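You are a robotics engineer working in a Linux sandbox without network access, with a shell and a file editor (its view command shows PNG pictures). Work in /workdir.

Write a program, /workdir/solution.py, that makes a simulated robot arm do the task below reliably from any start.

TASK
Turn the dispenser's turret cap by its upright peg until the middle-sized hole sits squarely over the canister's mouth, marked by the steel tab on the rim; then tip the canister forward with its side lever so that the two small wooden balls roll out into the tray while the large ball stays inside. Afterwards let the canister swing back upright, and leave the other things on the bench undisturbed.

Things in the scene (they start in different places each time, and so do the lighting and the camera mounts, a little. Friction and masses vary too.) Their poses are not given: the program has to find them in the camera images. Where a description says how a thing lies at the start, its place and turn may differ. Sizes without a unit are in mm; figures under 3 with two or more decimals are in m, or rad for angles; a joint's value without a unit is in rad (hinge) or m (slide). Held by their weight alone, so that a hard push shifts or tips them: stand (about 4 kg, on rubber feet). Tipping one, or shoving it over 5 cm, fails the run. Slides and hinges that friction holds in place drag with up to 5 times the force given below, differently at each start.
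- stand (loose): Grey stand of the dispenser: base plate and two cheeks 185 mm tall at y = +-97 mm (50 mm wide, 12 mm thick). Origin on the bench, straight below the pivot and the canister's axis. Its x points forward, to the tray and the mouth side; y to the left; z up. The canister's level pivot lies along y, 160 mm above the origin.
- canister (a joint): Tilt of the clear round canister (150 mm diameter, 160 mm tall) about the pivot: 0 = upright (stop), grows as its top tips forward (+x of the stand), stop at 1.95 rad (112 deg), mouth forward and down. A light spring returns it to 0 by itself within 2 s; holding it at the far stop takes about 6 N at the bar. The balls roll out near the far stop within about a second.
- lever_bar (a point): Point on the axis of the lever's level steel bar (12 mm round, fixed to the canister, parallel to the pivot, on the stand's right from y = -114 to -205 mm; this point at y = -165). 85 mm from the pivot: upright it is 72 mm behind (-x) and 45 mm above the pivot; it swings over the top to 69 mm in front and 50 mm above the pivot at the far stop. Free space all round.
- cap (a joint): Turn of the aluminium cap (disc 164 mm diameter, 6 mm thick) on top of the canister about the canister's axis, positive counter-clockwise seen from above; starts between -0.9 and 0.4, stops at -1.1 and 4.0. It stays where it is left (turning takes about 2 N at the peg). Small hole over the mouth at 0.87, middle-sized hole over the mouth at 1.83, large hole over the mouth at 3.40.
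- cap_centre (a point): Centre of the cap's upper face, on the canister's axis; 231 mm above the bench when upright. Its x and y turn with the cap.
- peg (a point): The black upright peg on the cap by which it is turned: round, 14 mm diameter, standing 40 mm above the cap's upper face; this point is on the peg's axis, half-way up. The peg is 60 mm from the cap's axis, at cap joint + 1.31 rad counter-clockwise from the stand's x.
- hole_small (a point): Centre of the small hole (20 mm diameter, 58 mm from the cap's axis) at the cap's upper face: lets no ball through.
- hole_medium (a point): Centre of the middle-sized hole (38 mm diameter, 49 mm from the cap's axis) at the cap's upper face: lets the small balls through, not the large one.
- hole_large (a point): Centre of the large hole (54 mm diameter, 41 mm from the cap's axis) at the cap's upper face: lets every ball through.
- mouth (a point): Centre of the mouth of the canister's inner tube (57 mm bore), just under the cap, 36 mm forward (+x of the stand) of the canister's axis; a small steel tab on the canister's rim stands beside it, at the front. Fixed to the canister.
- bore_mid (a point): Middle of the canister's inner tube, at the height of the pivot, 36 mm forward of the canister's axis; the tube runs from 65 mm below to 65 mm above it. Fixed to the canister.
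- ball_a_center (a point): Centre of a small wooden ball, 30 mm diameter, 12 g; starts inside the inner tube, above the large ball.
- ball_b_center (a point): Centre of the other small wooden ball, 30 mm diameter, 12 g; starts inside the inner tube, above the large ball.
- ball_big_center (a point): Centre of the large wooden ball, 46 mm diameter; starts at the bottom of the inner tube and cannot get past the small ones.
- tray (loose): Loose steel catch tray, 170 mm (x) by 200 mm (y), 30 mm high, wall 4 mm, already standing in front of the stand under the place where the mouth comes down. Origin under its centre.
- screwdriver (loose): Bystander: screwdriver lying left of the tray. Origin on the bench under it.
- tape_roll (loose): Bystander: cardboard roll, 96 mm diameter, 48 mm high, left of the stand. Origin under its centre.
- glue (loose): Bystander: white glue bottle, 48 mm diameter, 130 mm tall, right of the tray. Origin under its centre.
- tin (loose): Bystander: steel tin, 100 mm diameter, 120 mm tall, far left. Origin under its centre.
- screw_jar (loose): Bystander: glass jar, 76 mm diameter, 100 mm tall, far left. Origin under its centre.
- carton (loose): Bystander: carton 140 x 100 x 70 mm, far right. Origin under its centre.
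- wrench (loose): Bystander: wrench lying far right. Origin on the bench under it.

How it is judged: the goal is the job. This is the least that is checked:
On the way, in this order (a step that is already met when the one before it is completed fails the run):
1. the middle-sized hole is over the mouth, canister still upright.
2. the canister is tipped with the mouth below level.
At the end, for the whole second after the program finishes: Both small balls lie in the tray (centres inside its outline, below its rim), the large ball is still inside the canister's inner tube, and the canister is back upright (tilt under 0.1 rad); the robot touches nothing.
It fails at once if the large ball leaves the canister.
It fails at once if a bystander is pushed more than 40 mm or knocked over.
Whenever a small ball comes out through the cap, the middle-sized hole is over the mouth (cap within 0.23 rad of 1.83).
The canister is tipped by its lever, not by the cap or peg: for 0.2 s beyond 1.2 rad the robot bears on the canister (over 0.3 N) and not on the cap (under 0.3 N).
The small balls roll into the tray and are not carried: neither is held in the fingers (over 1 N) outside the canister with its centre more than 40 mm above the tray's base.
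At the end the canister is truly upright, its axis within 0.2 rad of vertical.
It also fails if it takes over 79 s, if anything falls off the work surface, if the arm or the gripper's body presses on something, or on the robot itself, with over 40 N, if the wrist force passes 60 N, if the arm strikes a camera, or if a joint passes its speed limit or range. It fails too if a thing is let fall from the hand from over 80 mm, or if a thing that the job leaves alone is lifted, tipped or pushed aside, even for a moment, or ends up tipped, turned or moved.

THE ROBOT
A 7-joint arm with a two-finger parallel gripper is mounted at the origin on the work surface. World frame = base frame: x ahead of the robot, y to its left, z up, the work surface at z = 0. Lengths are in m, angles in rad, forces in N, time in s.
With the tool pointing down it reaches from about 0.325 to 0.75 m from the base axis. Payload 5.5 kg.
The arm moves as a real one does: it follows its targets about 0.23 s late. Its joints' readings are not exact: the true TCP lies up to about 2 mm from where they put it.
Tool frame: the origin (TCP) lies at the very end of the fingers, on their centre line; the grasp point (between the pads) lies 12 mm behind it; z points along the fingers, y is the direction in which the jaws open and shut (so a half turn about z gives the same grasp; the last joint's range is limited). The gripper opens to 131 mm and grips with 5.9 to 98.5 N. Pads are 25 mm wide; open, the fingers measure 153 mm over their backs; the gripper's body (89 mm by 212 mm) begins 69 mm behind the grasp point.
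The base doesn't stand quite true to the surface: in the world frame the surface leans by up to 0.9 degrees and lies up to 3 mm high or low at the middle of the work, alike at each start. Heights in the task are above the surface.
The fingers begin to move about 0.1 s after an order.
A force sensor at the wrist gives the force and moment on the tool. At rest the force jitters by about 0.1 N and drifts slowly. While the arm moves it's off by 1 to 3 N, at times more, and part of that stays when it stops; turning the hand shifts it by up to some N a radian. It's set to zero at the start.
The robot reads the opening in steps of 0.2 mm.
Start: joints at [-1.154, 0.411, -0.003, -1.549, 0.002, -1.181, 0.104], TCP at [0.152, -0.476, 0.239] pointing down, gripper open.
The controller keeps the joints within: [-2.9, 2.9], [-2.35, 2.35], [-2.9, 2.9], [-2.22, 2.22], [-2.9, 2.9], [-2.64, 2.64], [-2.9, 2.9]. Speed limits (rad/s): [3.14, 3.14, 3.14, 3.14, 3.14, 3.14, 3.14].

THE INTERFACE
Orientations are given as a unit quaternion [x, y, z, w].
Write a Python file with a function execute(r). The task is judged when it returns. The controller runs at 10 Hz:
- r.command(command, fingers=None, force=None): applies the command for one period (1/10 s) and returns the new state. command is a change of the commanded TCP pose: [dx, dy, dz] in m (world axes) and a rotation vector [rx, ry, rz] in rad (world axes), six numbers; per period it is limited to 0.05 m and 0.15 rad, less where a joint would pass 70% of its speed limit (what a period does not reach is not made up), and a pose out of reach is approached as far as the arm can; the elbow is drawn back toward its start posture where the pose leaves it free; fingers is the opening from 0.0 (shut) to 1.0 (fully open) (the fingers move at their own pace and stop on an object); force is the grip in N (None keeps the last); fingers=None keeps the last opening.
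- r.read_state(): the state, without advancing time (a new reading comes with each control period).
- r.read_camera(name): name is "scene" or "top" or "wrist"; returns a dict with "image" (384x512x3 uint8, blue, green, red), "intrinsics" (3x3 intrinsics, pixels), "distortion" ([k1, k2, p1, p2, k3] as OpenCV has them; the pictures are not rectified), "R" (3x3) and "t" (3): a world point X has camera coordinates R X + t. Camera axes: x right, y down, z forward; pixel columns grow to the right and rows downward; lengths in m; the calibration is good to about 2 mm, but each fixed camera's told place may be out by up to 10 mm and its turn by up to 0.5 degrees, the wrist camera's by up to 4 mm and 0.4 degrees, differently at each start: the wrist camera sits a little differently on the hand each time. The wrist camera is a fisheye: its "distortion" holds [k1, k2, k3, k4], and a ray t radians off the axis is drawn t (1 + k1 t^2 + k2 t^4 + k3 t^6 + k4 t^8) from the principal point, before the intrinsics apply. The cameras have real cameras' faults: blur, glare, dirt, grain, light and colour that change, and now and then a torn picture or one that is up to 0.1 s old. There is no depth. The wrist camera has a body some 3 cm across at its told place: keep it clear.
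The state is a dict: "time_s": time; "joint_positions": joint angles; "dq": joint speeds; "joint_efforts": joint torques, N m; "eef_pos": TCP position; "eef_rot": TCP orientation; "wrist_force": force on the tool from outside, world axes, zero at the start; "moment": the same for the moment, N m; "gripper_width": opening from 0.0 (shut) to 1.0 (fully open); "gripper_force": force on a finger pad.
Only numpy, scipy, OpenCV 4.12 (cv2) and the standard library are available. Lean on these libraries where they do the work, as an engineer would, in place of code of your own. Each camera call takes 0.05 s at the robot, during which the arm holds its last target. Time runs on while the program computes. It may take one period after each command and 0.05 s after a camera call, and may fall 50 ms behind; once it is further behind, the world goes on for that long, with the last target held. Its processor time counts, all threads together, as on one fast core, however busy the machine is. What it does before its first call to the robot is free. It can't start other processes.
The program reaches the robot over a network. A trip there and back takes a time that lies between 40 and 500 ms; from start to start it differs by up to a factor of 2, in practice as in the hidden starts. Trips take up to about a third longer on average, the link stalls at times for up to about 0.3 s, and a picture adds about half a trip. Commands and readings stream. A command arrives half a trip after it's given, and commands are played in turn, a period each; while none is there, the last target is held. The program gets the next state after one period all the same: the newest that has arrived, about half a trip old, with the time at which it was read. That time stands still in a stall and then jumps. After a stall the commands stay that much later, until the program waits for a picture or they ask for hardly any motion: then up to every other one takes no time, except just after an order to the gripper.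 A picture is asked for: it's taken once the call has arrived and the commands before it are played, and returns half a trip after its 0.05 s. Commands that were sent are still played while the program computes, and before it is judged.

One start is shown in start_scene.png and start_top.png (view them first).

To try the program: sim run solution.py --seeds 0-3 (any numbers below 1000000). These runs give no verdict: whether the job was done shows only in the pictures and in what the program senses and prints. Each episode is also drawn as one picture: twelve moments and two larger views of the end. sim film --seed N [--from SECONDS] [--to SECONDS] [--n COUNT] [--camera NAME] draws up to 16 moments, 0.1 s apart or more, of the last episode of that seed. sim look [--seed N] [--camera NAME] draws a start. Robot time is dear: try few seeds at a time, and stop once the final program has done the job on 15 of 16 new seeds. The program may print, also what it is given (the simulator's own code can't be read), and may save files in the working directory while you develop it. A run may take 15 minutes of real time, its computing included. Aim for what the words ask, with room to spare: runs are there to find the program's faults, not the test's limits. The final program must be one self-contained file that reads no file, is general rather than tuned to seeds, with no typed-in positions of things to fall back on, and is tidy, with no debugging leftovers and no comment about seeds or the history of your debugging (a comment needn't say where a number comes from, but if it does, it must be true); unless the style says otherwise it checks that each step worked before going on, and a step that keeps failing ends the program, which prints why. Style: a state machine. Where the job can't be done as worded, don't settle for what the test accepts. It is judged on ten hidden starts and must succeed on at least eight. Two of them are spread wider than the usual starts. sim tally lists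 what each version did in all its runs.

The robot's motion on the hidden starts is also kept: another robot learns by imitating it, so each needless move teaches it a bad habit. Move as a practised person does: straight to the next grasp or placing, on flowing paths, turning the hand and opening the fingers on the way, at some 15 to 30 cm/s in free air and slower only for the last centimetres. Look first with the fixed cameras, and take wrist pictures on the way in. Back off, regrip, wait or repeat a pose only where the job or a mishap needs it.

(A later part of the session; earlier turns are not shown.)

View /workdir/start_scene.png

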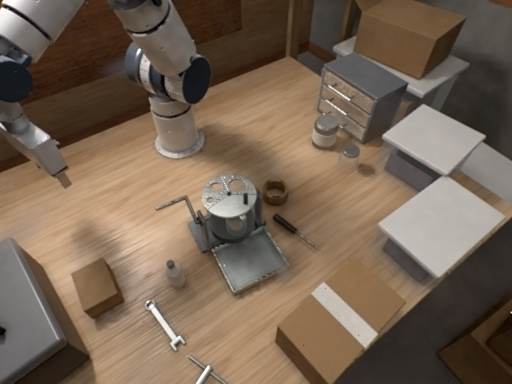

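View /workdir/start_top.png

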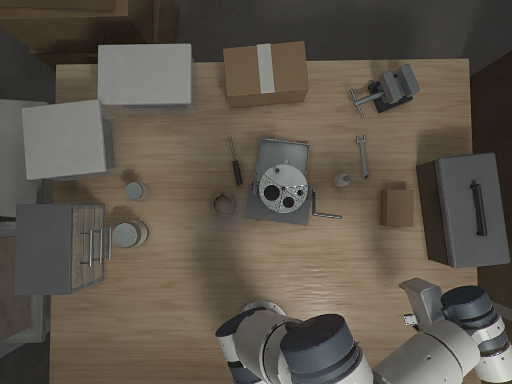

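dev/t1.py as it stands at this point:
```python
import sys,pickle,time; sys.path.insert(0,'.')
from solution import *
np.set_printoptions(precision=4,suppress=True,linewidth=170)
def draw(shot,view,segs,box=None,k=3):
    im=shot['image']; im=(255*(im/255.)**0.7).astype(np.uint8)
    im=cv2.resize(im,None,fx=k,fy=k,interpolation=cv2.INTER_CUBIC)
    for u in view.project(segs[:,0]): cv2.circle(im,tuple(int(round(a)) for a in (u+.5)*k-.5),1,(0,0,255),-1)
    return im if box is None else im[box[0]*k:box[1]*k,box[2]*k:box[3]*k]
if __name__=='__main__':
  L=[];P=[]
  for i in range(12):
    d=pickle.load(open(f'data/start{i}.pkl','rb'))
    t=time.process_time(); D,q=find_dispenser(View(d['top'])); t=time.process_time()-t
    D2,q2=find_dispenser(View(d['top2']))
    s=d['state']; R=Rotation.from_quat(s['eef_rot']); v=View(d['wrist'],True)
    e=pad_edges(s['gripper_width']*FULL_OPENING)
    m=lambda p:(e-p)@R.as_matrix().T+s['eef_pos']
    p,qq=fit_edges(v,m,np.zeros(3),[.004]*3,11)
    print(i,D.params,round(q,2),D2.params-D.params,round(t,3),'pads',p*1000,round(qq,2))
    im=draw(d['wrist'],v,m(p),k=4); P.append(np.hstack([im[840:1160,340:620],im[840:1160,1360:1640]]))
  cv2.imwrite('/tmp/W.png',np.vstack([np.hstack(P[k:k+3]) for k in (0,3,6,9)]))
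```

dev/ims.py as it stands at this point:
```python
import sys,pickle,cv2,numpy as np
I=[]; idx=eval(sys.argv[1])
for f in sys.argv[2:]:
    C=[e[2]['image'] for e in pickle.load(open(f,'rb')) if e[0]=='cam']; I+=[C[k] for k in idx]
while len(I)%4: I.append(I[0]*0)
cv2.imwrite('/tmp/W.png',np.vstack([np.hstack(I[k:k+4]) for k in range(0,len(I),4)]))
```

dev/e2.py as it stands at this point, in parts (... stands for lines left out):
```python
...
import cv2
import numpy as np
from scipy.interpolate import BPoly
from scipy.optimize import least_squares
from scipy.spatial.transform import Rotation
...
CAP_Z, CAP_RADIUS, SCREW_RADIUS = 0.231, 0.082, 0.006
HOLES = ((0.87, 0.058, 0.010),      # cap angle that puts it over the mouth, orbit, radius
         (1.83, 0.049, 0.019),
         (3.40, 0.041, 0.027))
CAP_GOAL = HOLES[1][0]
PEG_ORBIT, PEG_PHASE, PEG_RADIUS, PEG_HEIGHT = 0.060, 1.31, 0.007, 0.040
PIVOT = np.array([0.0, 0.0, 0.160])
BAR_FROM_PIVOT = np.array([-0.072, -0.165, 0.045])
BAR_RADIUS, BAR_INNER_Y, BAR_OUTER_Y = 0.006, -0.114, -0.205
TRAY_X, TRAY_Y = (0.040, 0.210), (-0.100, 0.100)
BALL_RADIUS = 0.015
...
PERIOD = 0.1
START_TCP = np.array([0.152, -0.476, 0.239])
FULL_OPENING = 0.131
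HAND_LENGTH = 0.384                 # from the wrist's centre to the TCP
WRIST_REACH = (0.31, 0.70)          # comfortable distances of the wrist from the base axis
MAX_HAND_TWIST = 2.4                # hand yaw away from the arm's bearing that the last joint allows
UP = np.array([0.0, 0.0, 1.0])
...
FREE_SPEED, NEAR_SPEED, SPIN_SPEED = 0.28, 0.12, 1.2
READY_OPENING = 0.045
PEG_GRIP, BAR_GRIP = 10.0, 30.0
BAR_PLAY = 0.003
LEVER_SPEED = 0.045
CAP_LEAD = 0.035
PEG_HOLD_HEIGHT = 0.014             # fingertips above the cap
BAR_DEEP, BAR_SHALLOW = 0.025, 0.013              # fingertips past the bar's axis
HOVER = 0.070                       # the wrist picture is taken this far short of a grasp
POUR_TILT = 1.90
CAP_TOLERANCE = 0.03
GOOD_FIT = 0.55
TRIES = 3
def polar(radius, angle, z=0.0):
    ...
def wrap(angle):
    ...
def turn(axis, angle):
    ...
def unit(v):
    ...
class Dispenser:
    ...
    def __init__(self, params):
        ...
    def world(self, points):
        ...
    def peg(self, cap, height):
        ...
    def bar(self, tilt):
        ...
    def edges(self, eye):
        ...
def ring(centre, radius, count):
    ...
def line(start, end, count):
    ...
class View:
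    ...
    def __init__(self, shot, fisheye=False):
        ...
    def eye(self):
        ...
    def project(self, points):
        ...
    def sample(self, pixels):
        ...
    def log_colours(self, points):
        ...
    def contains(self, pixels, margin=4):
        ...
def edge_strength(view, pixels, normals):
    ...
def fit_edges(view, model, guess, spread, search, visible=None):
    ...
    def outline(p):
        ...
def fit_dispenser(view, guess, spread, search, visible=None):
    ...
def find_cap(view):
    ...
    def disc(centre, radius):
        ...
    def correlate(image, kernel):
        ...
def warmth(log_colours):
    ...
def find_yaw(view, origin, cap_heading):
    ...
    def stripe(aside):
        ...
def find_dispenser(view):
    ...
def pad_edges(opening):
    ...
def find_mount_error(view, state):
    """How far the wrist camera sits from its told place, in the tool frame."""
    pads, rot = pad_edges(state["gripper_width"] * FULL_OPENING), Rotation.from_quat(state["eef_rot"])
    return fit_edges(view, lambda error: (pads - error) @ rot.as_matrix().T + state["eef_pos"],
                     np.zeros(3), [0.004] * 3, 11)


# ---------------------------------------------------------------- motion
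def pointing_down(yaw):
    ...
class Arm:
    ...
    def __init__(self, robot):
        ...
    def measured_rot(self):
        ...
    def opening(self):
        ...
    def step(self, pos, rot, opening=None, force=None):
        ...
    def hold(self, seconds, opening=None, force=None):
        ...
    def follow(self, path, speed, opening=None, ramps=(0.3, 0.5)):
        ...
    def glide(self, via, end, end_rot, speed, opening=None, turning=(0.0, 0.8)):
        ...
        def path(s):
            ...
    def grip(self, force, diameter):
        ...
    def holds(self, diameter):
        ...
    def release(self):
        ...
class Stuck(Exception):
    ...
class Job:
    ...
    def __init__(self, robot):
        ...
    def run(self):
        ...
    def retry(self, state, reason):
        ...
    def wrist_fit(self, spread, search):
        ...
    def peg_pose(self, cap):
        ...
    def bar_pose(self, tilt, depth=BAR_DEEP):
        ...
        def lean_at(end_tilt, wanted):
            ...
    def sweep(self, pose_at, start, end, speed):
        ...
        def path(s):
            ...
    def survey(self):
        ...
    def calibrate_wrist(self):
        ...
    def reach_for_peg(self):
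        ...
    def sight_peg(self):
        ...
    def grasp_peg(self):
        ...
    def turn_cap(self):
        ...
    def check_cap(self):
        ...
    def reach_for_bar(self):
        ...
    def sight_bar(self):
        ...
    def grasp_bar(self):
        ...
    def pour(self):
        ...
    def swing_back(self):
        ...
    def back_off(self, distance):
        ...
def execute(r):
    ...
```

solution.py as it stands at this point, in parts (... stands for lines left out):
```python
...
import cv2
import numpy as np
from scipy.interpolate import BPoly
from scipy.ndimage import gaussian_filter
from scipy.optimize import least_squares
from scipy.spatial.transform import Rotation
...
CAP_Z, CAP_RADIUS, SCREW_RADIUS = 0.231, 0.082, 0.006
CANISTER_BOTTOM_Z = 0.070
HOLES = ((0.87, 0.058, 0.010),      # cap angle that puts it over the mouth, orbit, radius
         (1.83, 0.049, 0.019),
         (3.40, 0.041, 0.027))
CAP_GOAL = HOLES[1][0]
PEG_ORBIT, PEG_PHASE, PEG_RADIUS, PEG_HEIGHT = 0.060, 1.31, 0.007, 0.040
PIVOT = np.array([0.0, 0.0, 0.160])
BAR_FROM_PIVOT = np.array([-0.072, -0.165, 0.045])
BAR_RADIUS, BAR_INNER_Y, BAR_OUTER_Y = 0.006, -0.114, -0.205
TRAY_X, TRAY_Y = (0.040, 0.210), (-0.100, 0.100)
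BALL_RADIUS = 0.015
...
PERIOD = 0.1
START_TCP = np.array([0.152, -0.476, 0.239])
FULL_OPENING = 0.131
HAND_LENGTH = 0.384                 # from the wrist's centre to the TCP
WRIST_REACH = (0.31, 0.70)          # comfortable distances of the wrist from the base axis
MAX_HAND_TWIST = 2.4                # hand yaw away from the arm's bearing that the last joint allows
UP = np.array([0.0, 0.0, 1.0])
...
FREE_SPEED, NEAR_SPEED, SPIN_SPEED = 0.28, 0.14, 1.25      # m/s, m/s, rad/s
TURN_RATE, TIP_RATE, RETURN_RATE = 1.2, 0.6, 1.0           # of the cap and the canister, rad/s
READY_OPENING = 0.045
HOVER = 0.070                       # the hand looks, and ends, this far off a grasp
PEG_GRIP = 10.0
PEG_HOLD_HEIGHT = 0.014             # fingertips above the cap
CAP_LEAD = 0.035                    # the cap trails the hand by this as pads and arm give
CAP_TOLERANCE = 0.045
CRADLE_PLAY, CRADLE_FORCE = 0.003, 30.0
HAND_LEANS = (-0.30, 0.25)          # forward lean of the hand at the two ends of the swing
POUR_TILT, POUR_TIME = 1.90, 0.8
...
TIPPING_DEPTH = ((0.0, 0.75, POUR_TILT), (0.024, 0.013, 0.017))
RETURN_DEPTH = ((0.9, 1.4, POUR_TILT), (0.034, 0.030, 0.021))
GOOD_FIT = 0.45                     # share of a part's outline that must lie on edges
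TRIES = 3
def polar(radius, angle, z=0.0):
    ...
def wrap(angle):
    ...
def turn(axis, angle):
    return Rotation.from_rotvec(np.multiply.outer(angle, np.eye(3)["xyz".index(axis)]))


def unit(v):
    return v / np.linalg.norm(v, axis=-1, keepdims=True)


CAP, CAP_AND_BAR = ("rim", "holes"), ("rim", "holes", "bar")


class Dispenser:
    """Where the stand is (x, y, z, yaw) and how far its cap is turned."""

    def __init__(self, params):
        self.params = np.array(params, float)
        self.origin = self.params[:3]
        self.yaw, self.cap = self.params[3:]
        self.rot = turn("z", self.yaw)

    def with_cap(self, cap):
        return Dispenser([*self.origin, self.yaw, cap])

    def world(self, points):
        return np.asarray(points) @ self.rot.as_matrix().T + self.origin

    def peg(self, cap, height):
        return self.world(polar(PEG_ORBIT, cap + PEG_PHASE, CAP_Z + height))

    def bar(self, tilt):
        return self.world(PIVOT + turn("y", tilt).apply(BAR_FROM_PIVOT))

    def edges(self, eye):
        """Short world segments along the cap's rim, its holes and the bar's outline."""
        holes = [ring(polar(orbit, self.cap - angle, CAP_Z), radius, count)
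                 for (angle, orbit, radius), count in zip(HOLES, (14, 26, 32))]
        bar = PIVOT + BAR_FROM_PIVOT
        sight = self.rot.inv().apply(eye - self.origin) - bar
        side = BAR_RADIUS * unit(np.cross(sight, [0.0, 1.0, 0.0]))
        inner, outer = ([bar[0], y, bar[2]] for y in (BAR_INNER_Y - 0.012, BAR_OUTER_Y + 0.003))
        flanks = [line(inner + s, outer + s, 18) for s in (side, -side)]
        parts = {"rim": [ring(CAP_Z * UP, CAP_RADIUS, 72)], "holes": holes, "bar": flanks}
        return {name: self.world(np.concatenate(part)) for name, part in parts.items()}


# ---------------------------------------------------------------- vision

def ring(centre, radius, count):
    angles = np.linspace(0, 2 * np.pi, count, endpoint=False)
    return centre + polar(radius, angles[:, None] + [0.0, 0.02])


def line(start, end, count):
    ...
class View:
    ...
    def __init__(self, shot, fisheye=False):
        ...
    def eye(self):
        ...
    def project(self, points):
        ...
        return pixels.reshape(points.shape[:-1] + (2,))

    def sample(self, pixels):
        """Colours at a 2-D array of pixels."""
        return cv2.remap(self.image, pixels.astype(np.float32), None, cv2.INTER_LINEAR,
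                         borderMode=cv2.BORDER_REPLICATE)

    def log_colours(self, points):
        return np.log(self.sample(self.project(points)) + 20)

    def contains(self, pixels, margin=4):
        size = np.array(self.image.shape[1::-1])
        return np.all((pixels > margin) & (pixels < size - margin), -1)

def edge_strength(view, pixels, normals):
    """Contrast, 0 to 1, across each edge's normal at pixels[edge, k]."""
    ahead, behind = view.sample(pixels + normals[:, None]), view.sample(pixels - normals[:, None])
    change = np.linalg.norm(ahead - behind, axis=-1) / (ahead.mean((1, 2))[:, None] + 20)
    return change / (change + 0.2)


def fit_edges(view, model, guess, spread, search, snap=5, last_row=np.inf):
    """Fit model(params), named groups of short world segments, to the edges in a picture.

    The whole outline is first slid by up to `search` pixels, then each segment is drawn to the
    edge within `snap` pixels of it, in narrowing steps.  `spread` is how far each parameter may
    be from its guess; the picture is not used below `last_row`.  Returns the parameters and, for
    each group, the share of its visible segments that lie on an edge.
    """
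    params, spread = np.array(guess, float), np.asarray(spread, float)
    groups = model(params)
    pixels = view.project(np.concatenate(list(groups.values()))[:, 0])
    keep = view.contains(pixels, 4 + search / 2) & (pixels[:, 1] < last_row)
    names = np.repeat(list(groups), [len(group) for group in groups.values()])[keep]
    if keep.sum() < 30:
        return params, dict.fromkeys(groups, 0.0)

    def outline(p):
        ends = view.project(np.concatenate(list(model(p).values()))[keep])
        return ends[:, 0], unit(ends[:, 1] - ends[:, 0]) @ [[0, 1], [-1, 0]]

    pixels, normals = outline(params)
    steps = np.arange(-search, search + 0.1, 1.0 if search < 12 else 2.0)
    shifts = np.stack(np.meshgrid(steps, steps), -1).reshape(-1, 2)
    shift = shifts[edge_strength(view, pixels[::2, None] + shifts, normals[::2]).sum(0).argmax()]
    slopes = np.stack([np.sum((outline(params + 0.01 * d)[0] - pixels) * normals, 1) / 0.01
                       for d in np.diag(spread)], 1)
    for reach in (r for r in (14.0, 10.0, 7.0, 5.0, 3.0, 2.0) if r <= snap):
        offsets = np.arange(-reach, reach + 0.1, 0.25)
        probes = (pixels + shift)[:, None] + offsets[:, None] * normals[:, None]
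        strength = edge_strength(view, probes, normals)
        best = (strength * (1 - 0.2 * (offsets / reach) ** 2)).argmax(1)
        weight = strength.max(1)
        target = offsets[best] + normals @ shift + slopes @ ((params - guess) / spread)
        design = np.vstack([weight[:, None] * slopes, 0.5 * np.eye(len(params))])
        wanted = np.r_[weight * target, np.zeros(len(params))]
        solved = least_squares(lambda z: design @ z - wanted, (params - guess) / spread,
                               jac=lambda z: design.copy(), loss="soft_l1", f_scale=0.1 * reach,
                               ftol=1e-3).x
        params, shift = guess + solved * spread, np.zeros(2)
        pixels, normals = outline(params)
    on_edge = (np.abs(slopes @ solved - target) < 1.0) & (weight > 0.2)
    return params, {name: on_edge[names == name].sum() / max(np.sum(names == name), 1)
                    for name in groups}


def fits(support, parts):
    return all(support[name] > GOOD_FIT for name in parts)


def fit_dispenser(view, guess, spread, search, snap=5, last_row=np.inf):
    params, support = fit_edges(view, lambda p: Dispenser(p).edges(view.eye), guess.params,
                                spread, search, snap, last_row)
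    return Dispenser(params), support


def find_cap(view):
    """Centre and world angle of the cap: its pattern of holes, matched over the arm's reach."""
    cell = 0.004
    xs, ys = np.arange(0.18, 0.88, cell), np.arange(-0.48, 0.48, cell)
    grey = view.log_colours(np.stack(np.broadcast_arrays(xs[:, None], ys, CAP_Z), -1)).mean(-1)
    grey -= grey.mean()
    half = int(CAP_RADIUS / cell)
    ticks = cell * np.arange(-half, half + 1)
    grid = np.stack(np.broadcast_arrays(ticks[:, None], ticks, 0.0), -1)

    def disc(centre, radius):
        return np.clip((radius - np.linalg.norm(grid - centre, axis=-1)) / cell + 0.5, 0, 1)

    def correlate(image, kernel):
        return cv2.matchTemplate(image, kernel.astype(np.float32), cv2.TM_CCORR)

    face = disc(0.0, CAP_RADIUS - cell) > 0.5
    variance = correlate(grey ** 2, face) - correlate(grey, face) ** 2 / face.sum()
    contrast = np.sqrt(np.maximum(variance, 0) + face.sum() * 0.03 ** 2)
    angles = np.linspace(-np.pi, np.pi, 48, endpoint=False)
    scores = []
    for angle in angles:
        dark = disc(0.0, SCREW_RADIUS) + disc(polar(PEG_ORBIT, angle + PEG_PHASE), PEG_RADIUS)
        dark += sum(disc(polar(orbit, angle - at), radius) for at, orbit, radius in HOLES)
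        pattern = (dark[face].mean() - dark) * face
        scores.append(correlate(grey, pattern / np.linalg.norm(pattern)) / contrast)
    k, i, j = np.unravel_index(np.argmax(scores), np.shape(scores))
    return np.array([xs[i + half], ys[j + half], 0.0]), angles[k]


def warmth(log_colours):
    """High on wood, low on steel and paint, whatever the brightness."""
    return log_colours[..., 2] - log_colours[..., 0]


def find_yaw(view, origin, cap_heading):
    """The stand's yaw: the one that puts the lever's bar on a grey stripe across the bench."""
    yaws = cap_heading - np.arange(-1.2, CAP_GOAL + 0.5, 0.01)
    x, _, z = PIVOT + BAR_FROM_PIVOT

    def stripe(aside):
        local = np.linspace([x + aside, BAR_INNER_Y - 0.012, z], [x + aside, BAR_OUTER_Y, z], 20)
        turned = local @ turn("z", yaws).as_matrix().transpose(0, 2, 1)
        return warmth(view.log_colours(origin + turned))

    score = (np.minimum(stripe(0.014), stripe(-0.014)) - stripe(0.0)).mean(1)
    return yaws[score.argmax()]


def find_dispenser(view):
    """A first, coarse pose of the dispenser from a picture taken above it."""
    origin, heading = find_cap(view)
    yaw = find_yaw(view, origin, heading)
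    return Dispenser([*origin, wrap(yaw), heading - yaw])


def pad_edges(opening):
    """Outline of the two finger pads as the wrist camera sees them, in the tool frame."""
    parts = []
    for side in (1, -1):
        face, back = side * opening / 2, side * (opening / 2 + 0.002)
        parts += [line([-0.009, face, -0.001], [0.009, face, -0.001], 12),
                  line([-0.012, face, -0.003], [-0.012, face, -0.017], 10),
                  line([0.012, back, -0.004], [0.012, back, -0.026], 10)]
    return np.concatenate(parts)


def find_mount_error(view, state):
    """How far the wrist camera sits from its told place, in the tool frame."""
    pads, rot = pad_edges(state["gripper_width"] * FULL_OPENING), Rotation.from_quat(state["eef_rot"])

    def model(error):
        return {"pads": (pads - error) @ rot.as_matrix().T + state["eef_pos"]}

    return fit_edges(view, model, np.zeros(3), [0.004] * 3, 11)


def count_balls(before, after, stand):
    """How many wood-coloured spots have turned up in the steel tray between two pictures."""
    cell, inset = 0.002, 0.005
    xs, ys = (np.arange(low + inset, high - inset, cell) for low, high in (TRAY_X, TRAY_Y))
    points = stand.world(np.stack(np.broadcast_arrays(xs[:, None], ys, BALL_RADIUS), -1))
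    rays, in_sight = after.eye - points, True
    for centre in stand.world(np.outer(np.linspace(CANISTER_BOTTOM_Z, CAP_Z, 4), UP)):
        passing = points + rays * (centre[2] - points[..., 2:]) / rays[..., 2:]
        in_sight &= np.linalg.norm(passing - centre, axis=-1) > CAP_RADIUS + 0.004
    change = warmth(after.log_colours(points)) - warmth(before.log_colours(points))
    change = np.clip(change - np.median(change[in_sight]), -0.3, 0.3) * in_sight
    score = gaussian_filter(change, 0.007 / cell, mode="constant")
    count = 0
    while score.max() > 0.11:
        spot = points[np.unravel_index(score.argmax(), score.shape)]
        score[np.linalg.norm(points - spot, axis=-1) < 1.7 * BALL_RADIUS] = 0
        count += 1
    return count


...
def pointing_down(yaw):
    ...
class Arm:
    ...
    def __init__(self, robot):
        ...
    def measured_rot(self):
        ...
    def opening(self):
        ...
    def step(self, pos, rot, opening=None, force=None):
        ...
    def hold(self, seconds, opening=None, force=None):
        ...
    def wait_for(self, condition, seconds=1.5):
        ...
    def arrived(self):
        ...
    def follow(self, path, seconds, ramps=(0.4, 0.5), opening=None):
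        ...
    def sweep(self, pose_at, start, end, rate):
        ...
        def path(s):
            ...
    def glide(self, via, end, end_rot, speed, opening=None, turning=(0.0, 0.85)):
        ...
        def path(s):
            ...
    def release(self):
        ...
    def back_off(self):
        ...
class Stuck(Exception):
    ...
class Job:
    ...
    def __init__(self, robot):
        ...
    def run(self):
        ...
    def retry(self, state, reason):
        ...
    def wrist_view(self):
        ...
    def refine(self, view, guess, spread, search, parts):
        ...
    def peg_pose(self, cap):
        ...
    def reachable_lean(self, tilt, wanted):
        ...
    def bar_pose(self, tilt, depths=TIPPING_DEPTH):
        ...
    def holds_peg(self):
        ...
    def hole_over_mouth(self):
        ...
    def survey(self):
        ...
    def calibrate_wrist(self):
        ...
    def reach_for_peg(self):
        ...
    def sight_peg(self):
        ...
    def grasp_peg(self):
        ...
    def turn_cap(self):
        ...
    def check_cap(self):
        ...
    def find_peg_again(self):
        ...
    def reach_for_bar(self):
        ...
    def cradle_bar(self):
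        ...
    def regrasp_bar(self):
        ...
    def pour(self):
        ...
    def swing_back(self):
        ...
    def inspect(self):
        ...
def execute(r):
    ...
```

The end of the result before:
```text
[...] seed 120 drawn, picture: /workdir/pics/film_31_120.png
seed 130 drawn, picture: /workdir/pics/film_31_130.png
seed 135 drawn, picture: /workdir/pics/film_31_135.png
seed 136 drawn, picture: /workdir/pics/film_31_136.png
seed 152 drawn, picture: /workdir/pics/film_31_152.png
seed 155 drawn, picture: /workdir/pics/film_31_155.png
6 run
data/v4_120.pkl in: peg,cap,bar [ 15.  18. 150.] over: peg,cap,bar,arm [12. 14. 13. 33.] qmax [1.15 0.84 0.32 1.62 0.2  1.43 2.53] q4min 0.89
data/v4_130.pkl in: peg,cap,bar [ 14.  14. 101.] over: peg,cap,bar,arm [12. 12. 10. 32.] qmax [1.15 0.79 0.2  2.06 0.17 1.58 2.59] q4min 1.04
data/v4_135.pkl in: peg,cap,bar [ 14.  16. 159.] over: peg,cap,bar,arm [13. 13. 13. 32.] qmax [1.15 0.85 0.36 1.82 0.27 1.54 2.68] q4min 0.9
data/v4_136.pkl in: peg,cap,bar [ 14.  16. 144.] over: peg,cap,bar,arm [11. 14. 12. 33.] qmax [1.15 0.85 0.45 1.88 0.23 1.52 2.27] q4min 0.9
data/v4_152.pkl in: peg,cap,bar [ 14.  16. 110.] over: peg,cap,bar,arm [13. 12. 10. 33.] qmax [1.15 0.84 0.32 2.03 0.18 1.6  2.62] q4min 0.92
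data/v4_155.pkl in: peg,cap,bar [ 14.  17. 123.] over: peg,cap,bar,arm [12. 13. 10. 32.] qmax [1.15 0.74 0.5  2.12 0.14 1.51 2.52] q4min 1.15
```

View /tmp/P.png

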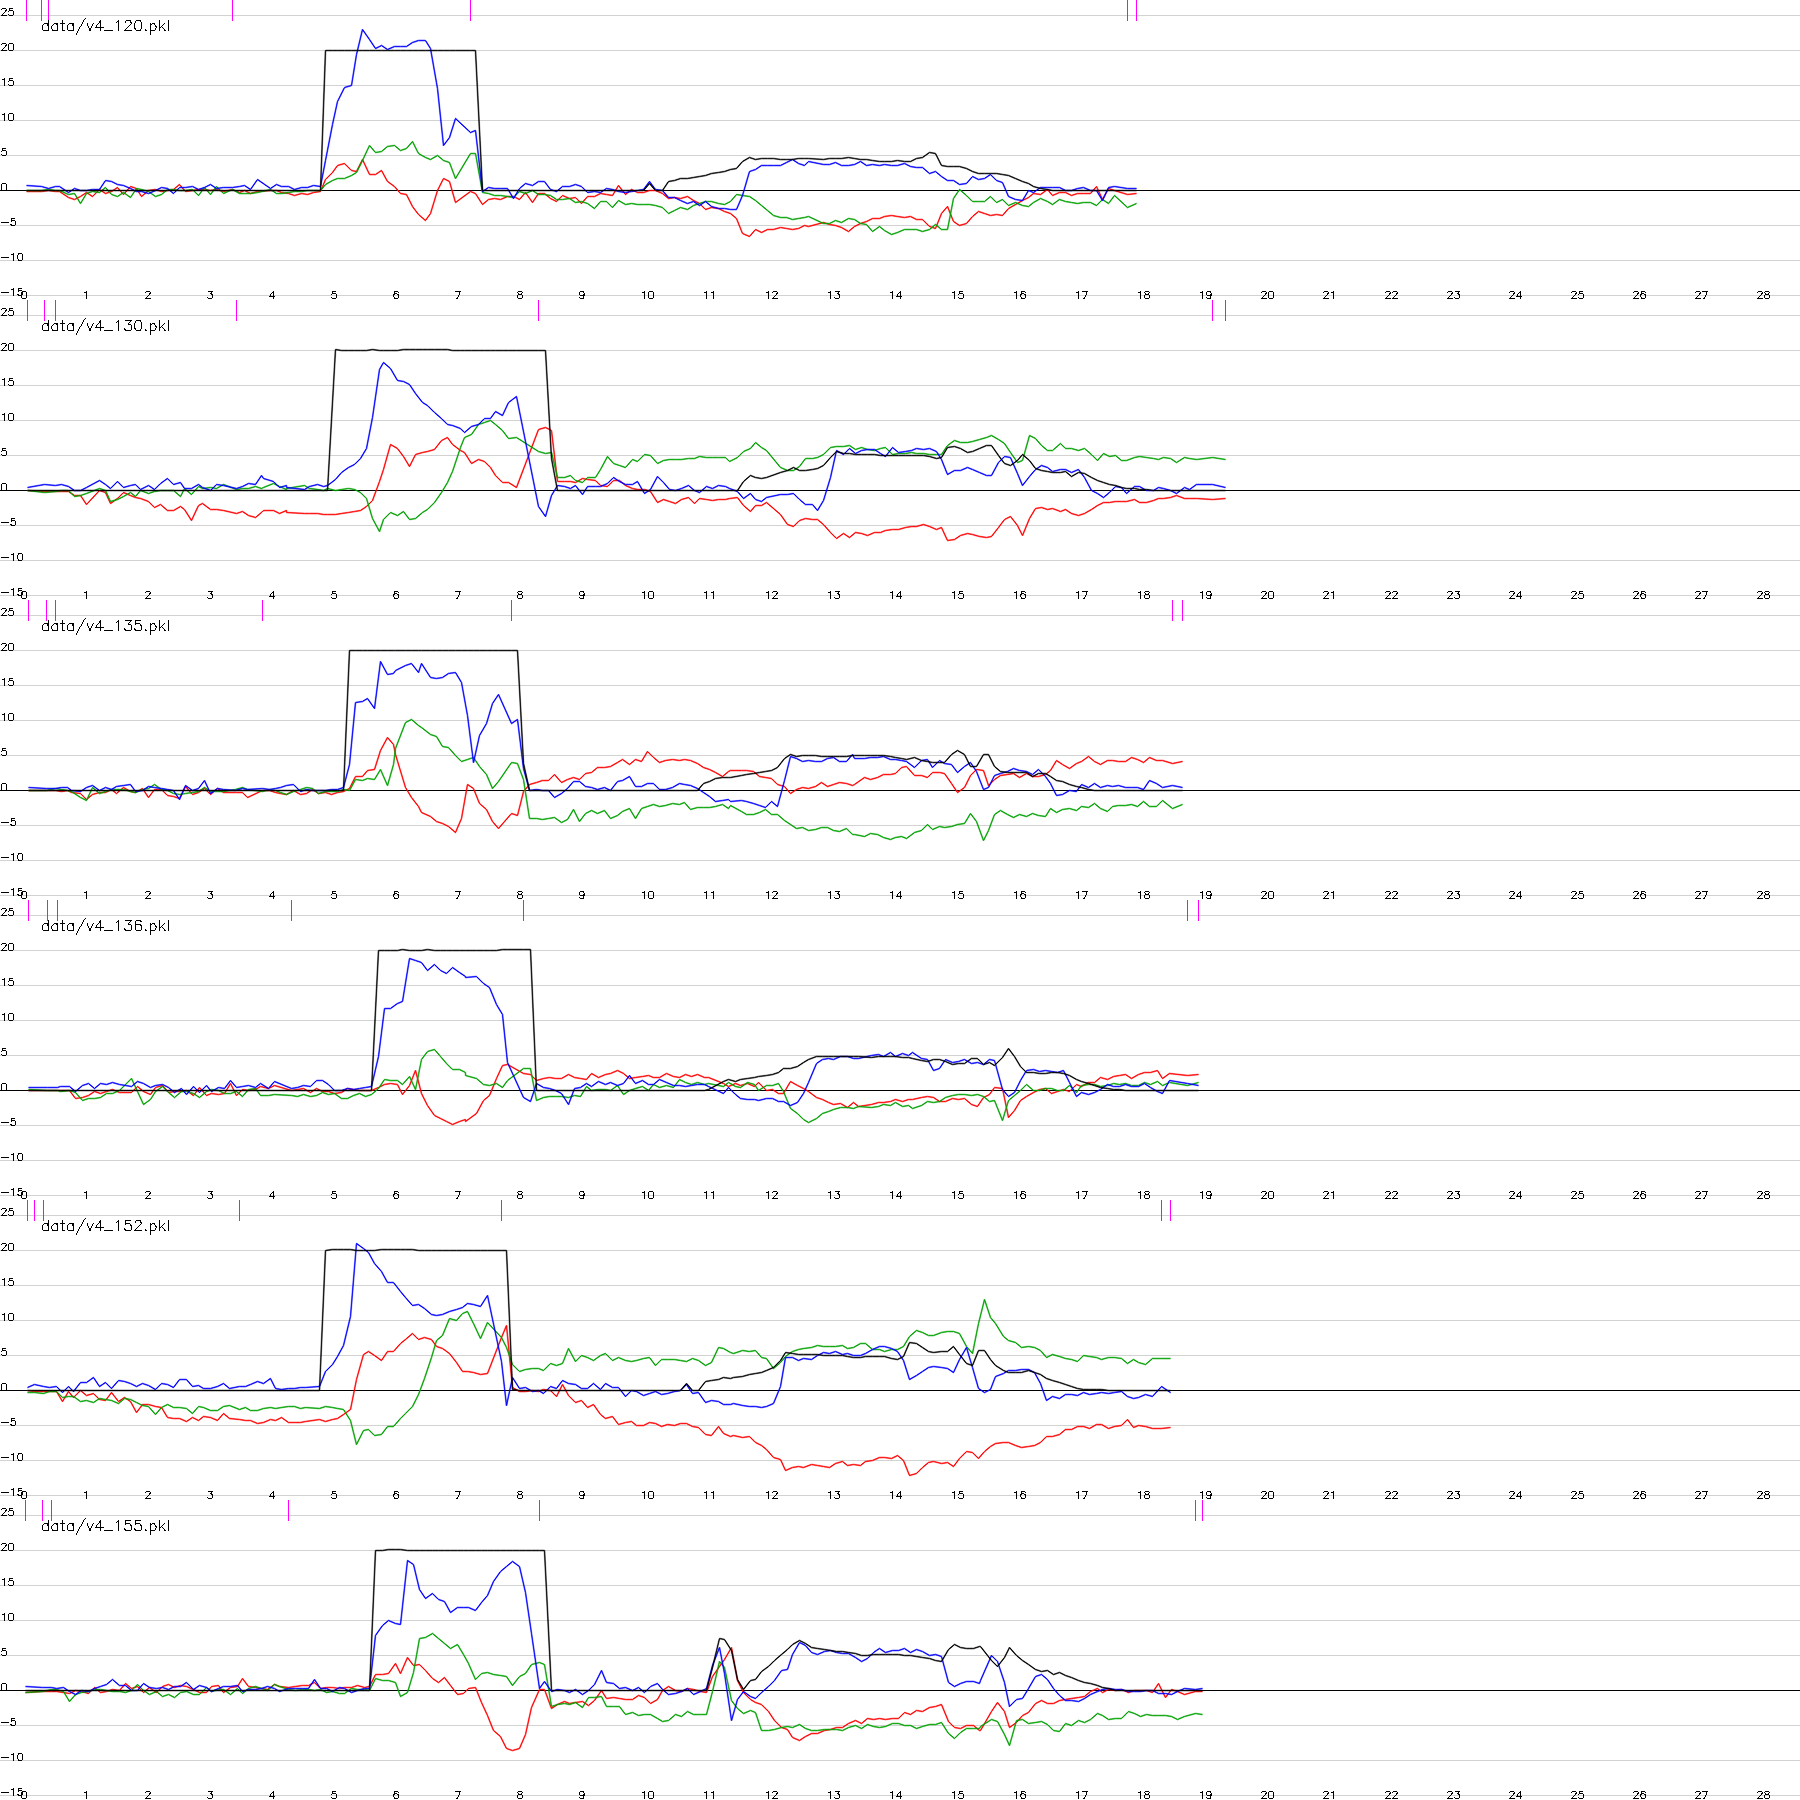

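```bash
cd /workdir; cat > dev/vw.py <<'E'
from t1 import *
I=[]
for f in sys.argv[1:]:
    A=pickle.load(open(f,'rb')); ci=[k for k,e in enumerate(A) if e[0]=='cam']; L=[A[k] for k in ci]
    v=View(L[0][2]); D,_=fit_dispenser(v,find_dispenser(v),[0.005, 0.005, 0.003, 0.03, 0.1],1); D=Dispenser([*D.origin[:2],0,D.yaw,D.cap])
    me,_=find_mount_error(View(L[2][2],True),L[2][3])
    def V(k):
        v=View(L[k][2],True); s=L[k][3]; R=Rotation.from_quat(s['eef_rot']); v.t=v.t-v.R@R.apply(me)
        return v,v.project(s['eef_pos']+R.apply([-.01,0,0]))[1]
    v,row=V(3); E,s1=fit_dispenser(v,D,[0.01, 0.01, 0.003, 0.01, 0.05],30,14,row)
    a=draw(L[3][2],v,np.concatenate(list(E.edges(v.eye).values())),(0,270,100,400),2)
    v,row=V(4); F,s2=fit_dispenser(v,E.with_cap(1.83),[0.004, 0.004, 0.003, 0.02, 0.1],10,14,row)
    b=draw(L[4][2],v,np.concatenate(list(F.edges(v.eye).values())),(0,270,90,512),2)
    print(f,np.round(list(s1.values()),2),np.round(list(s2.values()),2),F.params,'dyaw',round(F.yaw-D.yaw,3))
    I.append(np.hstack([a,b,cv2.resize(L[-1][2]['image'][110:290,170:350],(540,540),interpolation=cv2.INTER_CUBIC)]))
cv2.imwrite('/tmp/W.png',np.vstack(I))
E
python3 dev/vw.py data/v4_{120,155,152}.pkl
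```

View /tmp/W.png

```text
data/v4_120.pkl [0.62 0.46 0.  ] [0.55 0.83 0.89] [ 0.5603 -0.1049 -0.0027  0.3721  1.8153] dyaw 0.005
data/v4_155.pkl [0.94 0.99 0.  ] [0.86 1.   0.47] [ 0.4312  0.2251 -0.005   0.3155  1.8566] dyaw -0.02
data/v4_152.pkl [0.79 1.   0.  ] [0.88 0.99 1.  ] [ 0.5713 -0.0935 -0.0021 -0.4286  1.7906] dyaw 0.027
```

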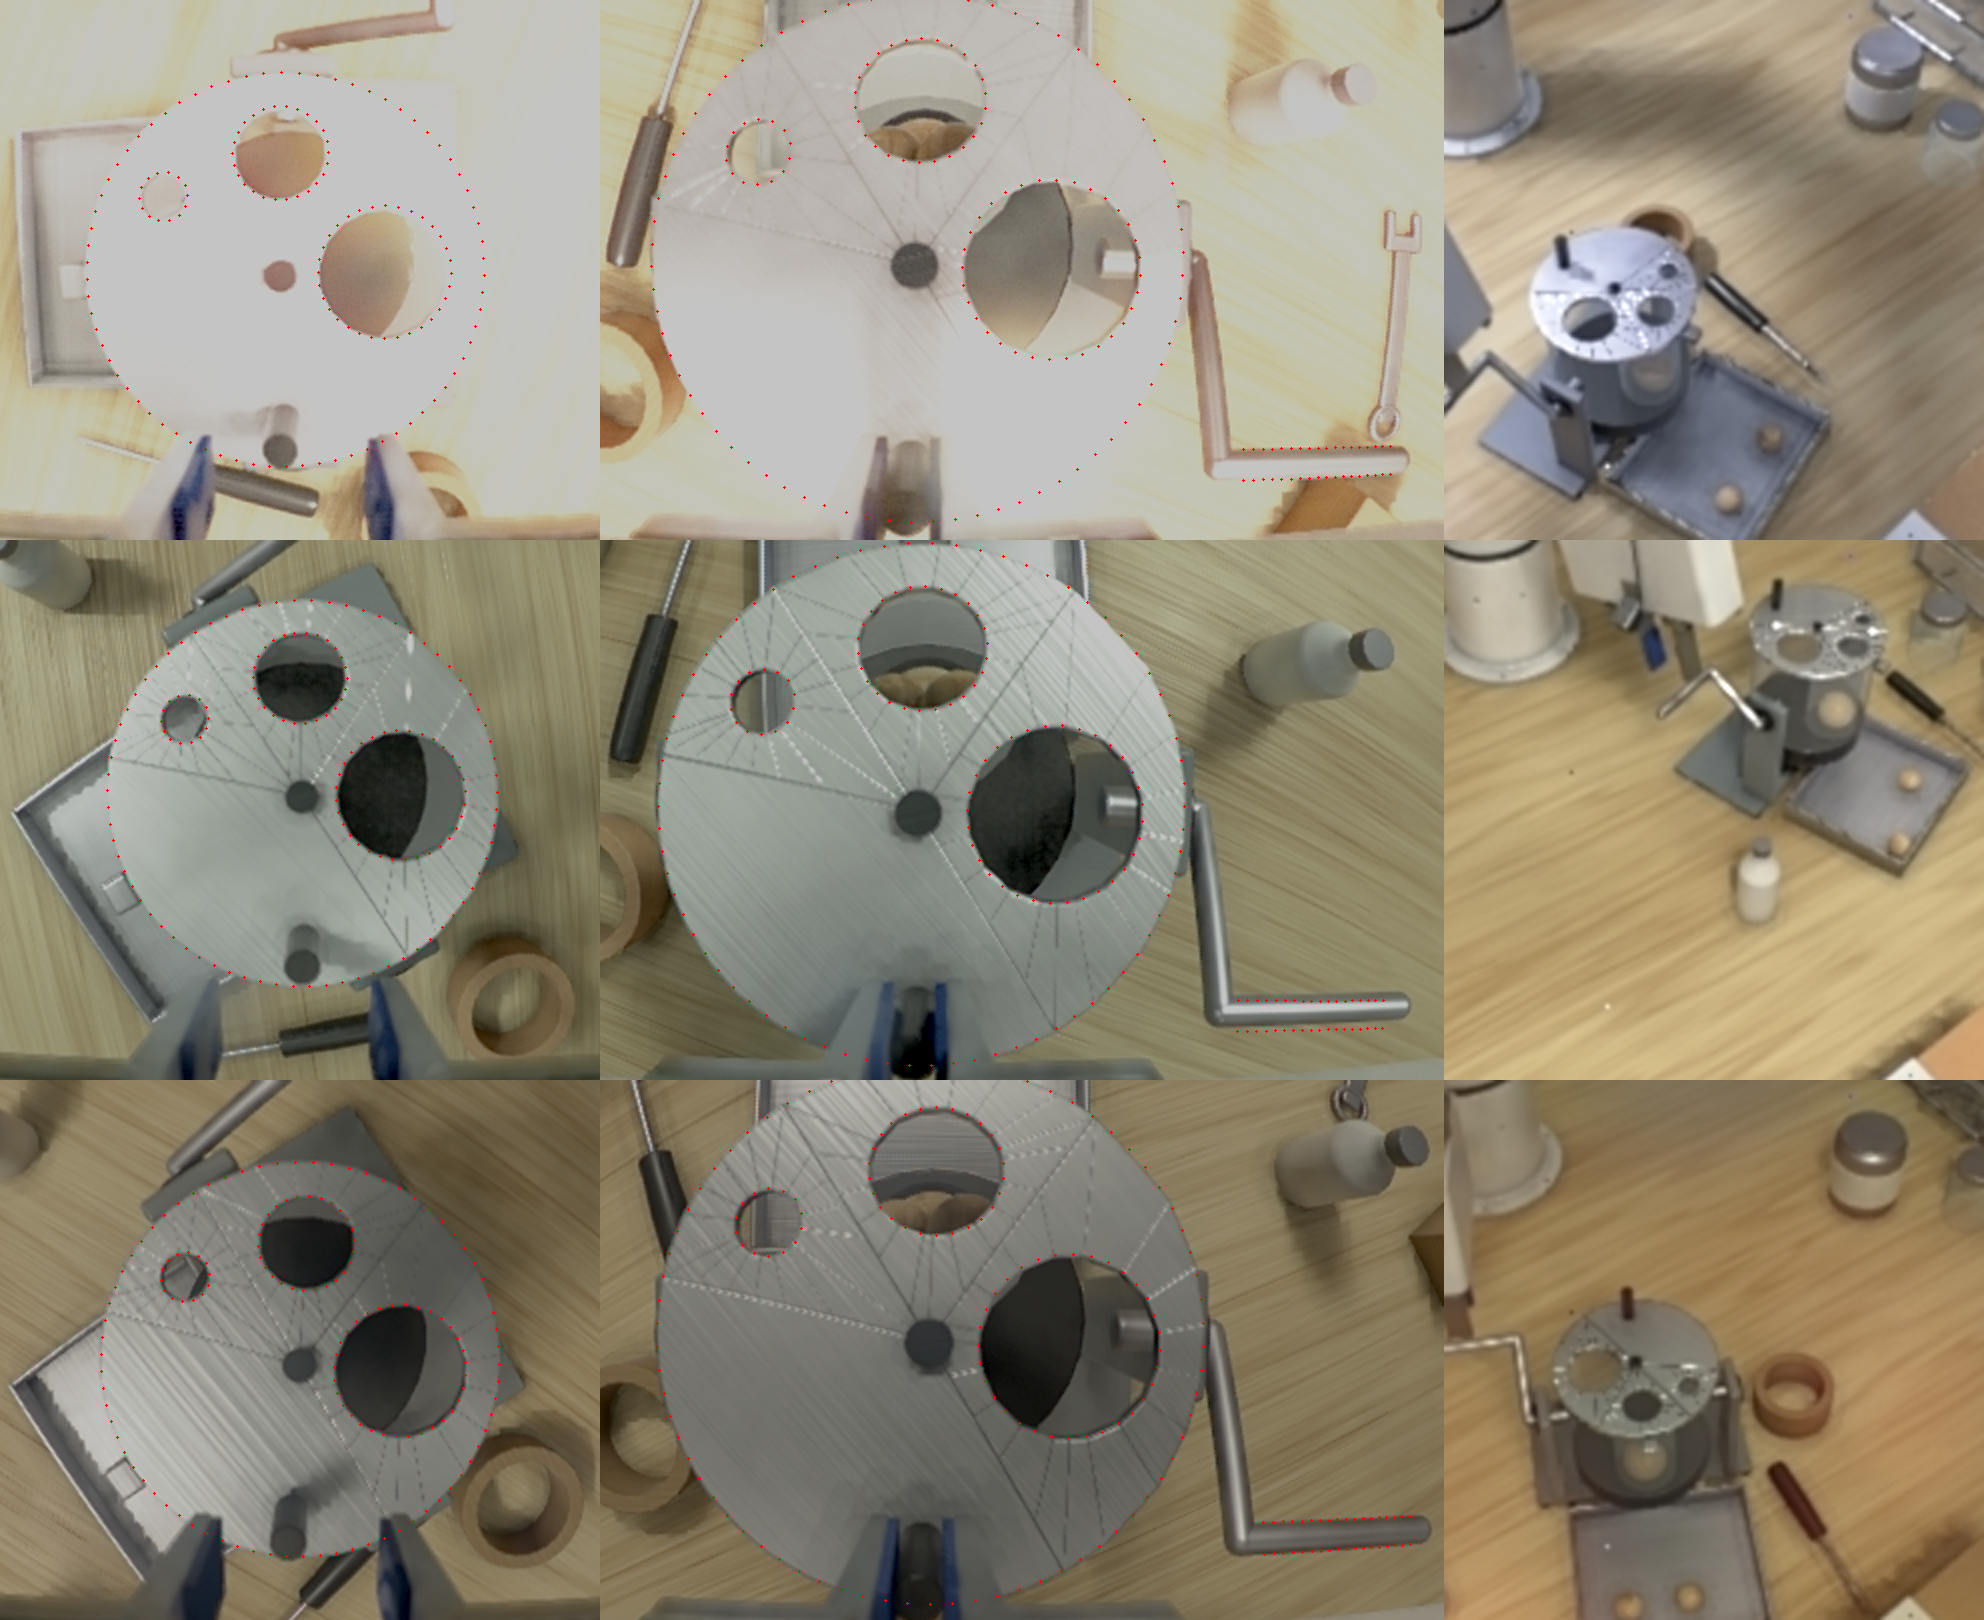

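```bash
cd /workdir; cp solution.py dev/v4.py; python3 - <<'E'
s=open('solution.py').read()
def rep(a,b):
    global s
    assert a in s,a
    s=s.replace(a,b)
def between(a,b,new):
    global s
    i=s.index(a); j=s.index(b,i); s=s[:i]+new+s[j:]
between('CAP, CAP_AND_BAR =','# ---------------------------------------------------------------- vision','''class Dispenser:
    """Where the stand is, and which way it and its cap face in the world."""

    def __init__(self, origin, yaw, heading):
        self.origin, self.yaw, self.heading = np.array(origin, float), yaw, heading
        self.cap = CAP_GOAL + wrap(heading - yaw - CAP_GOAL + 0.5) - 0.5
        self.rot = turn("z", yaw)

    def with_cap(self, cap):
        return Dispenser(self.origin, self.yaw, self.yaw + cap)

    def world(self, points):
        return np.asarray(points) @ self.rot.as_matrix().T + self.origin

    def peg(self, cap, height):
        return self.world(polar(PEG_ORBIT, cap + PEG_PHASE, CAP_Z + height))

    def bar(self, tilt):
        return self.world(PIVOT + turn("y", tilt).apply(BAR_FROM_PIVOT))


''')
between('def fit_edges','def find_cap','''def fit_edges(view, model, guess, spread, search, snap=5, last_row=np.inf):
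    """Fit model(params), an outline of short world segments, to the edges in a picture.

    The whole outline is first slid by up to `search` pixels, then each segment is drawn to the
    edge within `snap` pixels of it, in narrowing steps.  `spread` is how far each parameter may
    be from its guess; the picture is not used below `last_row`.  Returns the parameters and the
    share of the outline that lies on an edge, not counting stretches lost in glare.
    """
    params, spread = np.array(guess, float), np.asarray(spread, float)
    pixels = view.project(model(params)[:, 0])
    keep = view.contains(pixels, 4 + search / 2) & (pixels[:, 1] < last_row)
    if keep.sum() < 30:
        return params, 0.0

    def outline(p):
        ends = view.project(model(p)[keep])
        return ends[:, 0], unit(ends[:, 1] - ends[:, 0]) @ [[0, 1], [-1, 0]]

    def nearest_edges(pixels, normals, reach):
        offsets = np.arange(-reach, reach + 0.1, 0.25)
        probes = pixels[:, None] + offsets[:, None] * normals[:, None]
        strength = edge_strength(view, probes, normals)
        return offsets[(strength * (1 - 0.2 * (offsets / reach) ** 2)).argmax(1)], strength.max(1)

    pixels, normals = outline(params)
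    steps = np.arange(-search, search + 0.1, 1.0 if search < 12 else 2.0)
    shifts = np.stack(np.meshgrid(steps, steps), -1).reshape(-1, 2)
    shift = shifts[edge_strength(view, pixels[::2, None] + shifts, normals[::2]).sum(0).argmax()]
    slopes = np.stack([np.sum((outline(params + 0.01 * d)[0] - pixels) * normals, 1) / 0.01
                       for d in np.diag(spread)], 1)
    for reach in (r for r in (14, 10, 7, 5, 3, 2) if r <= snap):
        miss, weight = nearest_edges(pixels + shift, normals, reach)
        moved = (params - guess) / spread
        design = np.vstack([weight[:, None] * slopes, 0.5 * np.eye(len(params))])
        wanted = np.r_[weight * (miss + normals @ shift + slopes @ moved), np.zeros(len(params))]
        moved = least_squares(lambda z: design @ z - wanted, moved, jac=lambda z: design.copy(),
                              loss="soft_l1", f_scale=0.1 * reach, ftol=1e-3).x
        params, shift = guess + moved * spread, np.zeros(2)
        pixels, normals = outline(params)
    miss, weight = nearest_edges(pixels, normals, 6)
    return params, weight[np.abs(miss) < 1.6].sum() / max(weight.sum(), 0.15 * len(weight))


def cap_edges(params):
    """Outline of the cap's rim and holes, for the stand's origin and the cap's heading."""
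    rings = [ring(CAP_Z * UP, CAP_RADIUS, 72)]
    for (angle, orbit, radius), count in zip(HOLES, (16, 30, 38)):
        rings.append(ring(polar(orbit, params[3] - angle, CAP_Z), radius, count))
    return np.concatenate(rings) + params[:3]


def fit_cap(view, guess, search, snap=5, last_row=np.inf, height_spread=0.0005):
    """The dispenser with its origin and its cap's heading refined, and the fit's support."""
    params, support = fit_edges(view, cap_edges, np.r_[guess.origin, guess.heading],
                                [0.01, 0.01, height_spread, 0.1], search, snap, last_row)
    return Dispenser(params[:3], guess.yaw, params[3]), support


''')
rep('"""Centre and world angle of the cap: its pattern of holes, matched over the arm\'s reach."""','"""A coarse pose, yaw apart: the cap\'s pattern of holes, matched over the arm\'s reach."""')
rep('return np.array([xs[i + half], ys[j + half], 0.0]), angles[k]','return Dispenser([xs[i + half], ys[j + half], 0.0], 0.0, angles[k])')
between('def find_yaw','def pad_edges','''def find_lever(view, stand, yaws):
    """The dispenser at that one of `yaws` where the bar is seen, and how clearly it is.

    The bar is a grey stripe across the wood with an edge on both flanks; a highlight along it
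    gives edges too, but neither its width nor its colour.
    """
    x, _, z = PIVOT + BAR_FROM_PIVOT
    turns = turn("z", yaws).as_matrix().transpose(0, 2, 1)

    def stripe(aside):
        ends = [[x + aside, y, z] for y in (BAR_INNER_Y - 0.012, BAR_OUTER_Y + 0.003)]
        first, last = np.moveaxis(view.project(stand.origin + ends @ turns), 1, 0)
        return np.linspace(first, last, 20, axis=1)

    def tint(*asides):
        return np.mean([warmth(view.sample(stripe(aside))) for aside in asides], 0)

    beside = np.minimum(tint(0.009, 0.012), tint(-0.009, -0.012))
    greyer = (beside - tint(-0.004, 0.0, 0.004)).mean(1)
    near, far = stripe(-BAR_RADIUS), stripe(BAR_RADIUS)
    normals = unit((far - near).mean(1))
    edged = np.minimum(*(edge_strength(view, flank, normals).mean(1) for flank in (near, far)))
    score = greyer + EDGE_W * edged
    return Dispenser(stand.origin, wrap(yaws[score.argmax()]), stand.heading), score.max() - np.median(score)


''')
rep('''    def log_colours(self, points):
        return np.log(self.sample(self.project(points)) + 20)''','''    def colours(self, points):
        return self.sample(self.project(points))''')
rep('grey = view.log_colours(np.stack(np.broadcast_arrays(xs[:, None], ys, CAP_Z), -1)).mean(-1)','''plane = np.stack(np.broadcast_arrays(xs[:, None], ys, CAP_Z), -1)
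    grey = np.log(view.colours(plane) + 20).mean(-1)''')
rep('def warmth(log_colours):','def warmth(colours):')
rep('return log_colours[..., 2] - log_colours[..., 0]','return np.log((colours[..., 2] + 20) / (colours[..., 0] + 20))')
s=s.replace('.log_colours(','.colours(')
between('    def model(error):','def count_balls','''    return fit_edges(view, lambda error: (pads - error) @ rot.as_matrix().T + state["eef_pos"],
                     np.zeros(3), [0.004] * 3, 11)


''')
rep('''(state["eef_rot"])

    return fit''','''(state["eef_rot"])
    return fit''')
rep('TRIES = 3','TRIES = 3\nEDGE_W=0.3')
open('solution.py','w').write(s)
E
cat > dev/t5.py <<'E'
from t1 import *
import solution,glob
np.set_printoptions(precision=3,suppress=True,linewidth=220)
for f in sys.argv[1:]:
    L=[e for e in pickle.load(open(f,'rb')) if e[0]=='cam']
    v=View(L[0][2]); D,q0=fit_cap(v,find_cap(v),1,height_spread=.003); ty=[]
    for w in (0,.15,.3,1):
        solution.EDGE_W=w; X,c=find_lever(v,D,D.heading-np.arange(-1.2,2.3,.003)); ty.append(X.yaw)
    D=Dispenser([*D.origin[:2],0],ty[0],D.heading)
    me,qm=find_mount_error(View(L[2][2],True),L[2][3])
    def V(k):
        v=View(L[k][2],True); s=L[k][3]; R=Rotation.from_quat(s['eef_rot']); v.t=v.t-v.R@R.apply(me)
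        return v,v.project(s['eef_pos']+R.apply([-.01,0,0]))[1]
    v,row=V(3); E,q1=fit_cap(v,D,30,14,row,.003); w1=fit_cap(v,D.with_cap(D.cap+.6),30,14,row,.003)[1]; w2=fit_cap(v,Dispenser(D.origin+[.06,0,0],D.yaw,D.heading),30,14,row,.003)[1]
    v,row=V(4); F,q2=fit_cap(v,E.with_cap(1.83),10,14,row,.003); wy=[];cs=[]
    for w in (0,.15,.3,1):
        solution.EDGE_W=w; X,c=find_lever(v,F,F.yaw+np.arange(-.15,.15,.002)); wy.append(X.yaw); cs.append(c)
    print(f[5:-4].ljust(7),np.array([q0,qm,q1,q2]),'wrong',np.array([w1,w2]),'top',np.array(ty)-wy[2],'wrist',np.array(wy)-wy[2],np.array(cs),round(X.cap,3))
E
python3 dev/t5.py data/v[1-4]_*.pkl data/e2_*.pkl
```

```text
v1_1    [0.969 1.    0.934 0.837] wrong [0.536 0.381] top [ 0.    -0.003 -0.003 -0.003] wrist [-0.002  0.     0.     0.   ] [0.315 0.399 0.485 0.882] 1.765
v1_2    [0.883 1.    0.958 0.966] wrong [0.623 0.364] top [0.006 0.006 0.006 0.009] wrist [-0.002 -0.002  0.     0.   ] [0.341 0.425 0.511 0.917] 1.742
v2_1    [0.969 1.    0.934 0.821] wrong [0.536 0.381] top [ 0.    -0.003 -0.003 -0.003] wrist [-0.006 -0.002  0.     0.   ] [0.321 0.402 0.498 0.899] 1.819
v3_3    [0.935 1.    0.953 0.951] wrong [0.619 0.378] top [-0.006 -0.006 -0.006 -0.006] wrist [-0.002  0.     0.     0.002] [0.431 0.51  0.59  0.97 ] 1.824
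v3_5    [0.923 0.985 0.96  0.9  ] wrong [0.578 0.424] top [ 0.004  0.001 -0.002 -0.002] wrist [0.    0.    0.    0.002] [0.438 0.528 0.619 1.051] 1.798
v3_7    [0.963 0.984 0.981 0.97 ] wrong [0.562 0.323] top [0.002 0.002 0.002 0.005] wrist [-0.002  0.     0.     0.   ] [0.375 0.464 0.553 0.966] 1.815
v3_9    [0.908 1.    0.94  0.931] wrong [0.55  0.348] top [-0.006 -0.006 -0.003 -0.   ] wrist [-0.002 -0.002  0.     0.   ] [0.301 0.392 0.486 0.929] 1.818
v4_120  [0.982 1.    0.649 0.712] wrong [0.614 0.369] top [0.004 0.004 0.004 0.004] wrist [-0.01  -0.008  0.     0.   ] [0.344 0.391 0.445 0.715] 1.818
v4_130  [0.862 1.    0.951 0.893] wrong [0.498 0.476] top [-0.006 -0.006 -0.006 -0.006] wrist [-0.002  0.     0.     0.   ] [0.254 0.351 0.45  0.904] 1.836
v4_135  [0.957 0.924 0.987 0.956] wrong [0.731 0.354] top [0.004 0.004 0.004 0.001] wrist [0. 0. 0. 0.] [0.485 0.551 0.616 0.907] 1.799
v4_136  [0.993 1.    0.977 0.929] wrong [0.746 0.436] top [0.002 0.008 0.008 0.014] wrist [-0.02  0.    0.    0.  ] [0.124 0.208 0.3   0.722] 1.858
v4_152  [0.902 0.985 0.952 0.901] wrong [0.665 0.319] top [-0.002 -0.002 -0.002 -0.002] wrist [0. 0. 0. 0.] [0.389 0.466 0.548 0.927] 1.791
v4_155  [0.982 1.    0.968 0.98 ] wrong [0.366 0.337] top [-0.002  0.001  0.001  0.001] wrist [-0.002  0.     0.    -0.01 ] [0.526 0.584 0.642 0.934] 1.85
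e2_0    [0.922 1.    0.828 0.769] wrong [0.342 0.404] top [-0.008 -0.005 -0.005 -0.002] wrist [-0.02  -0.002  0.     0.   ] [0.052 0.087 0.175 0.604] 1.796
e2_10   [0.942 1.    0.956 0.812] wrong [0.658 0.412] top [ 0.     0.     0.    -0.003] wrist [0. 0. 0. 0.] [0.393 0.476 0.559 0.943] 1.842
e2_4    [0.97  1.    0.979 0.926] wrong [0.734 0.329] top [-0.002  0.001  0.001  0.001] wrist [0. 0. 0. 0.] [0.409 0.453 0.495 0.69 ] 1.843
```

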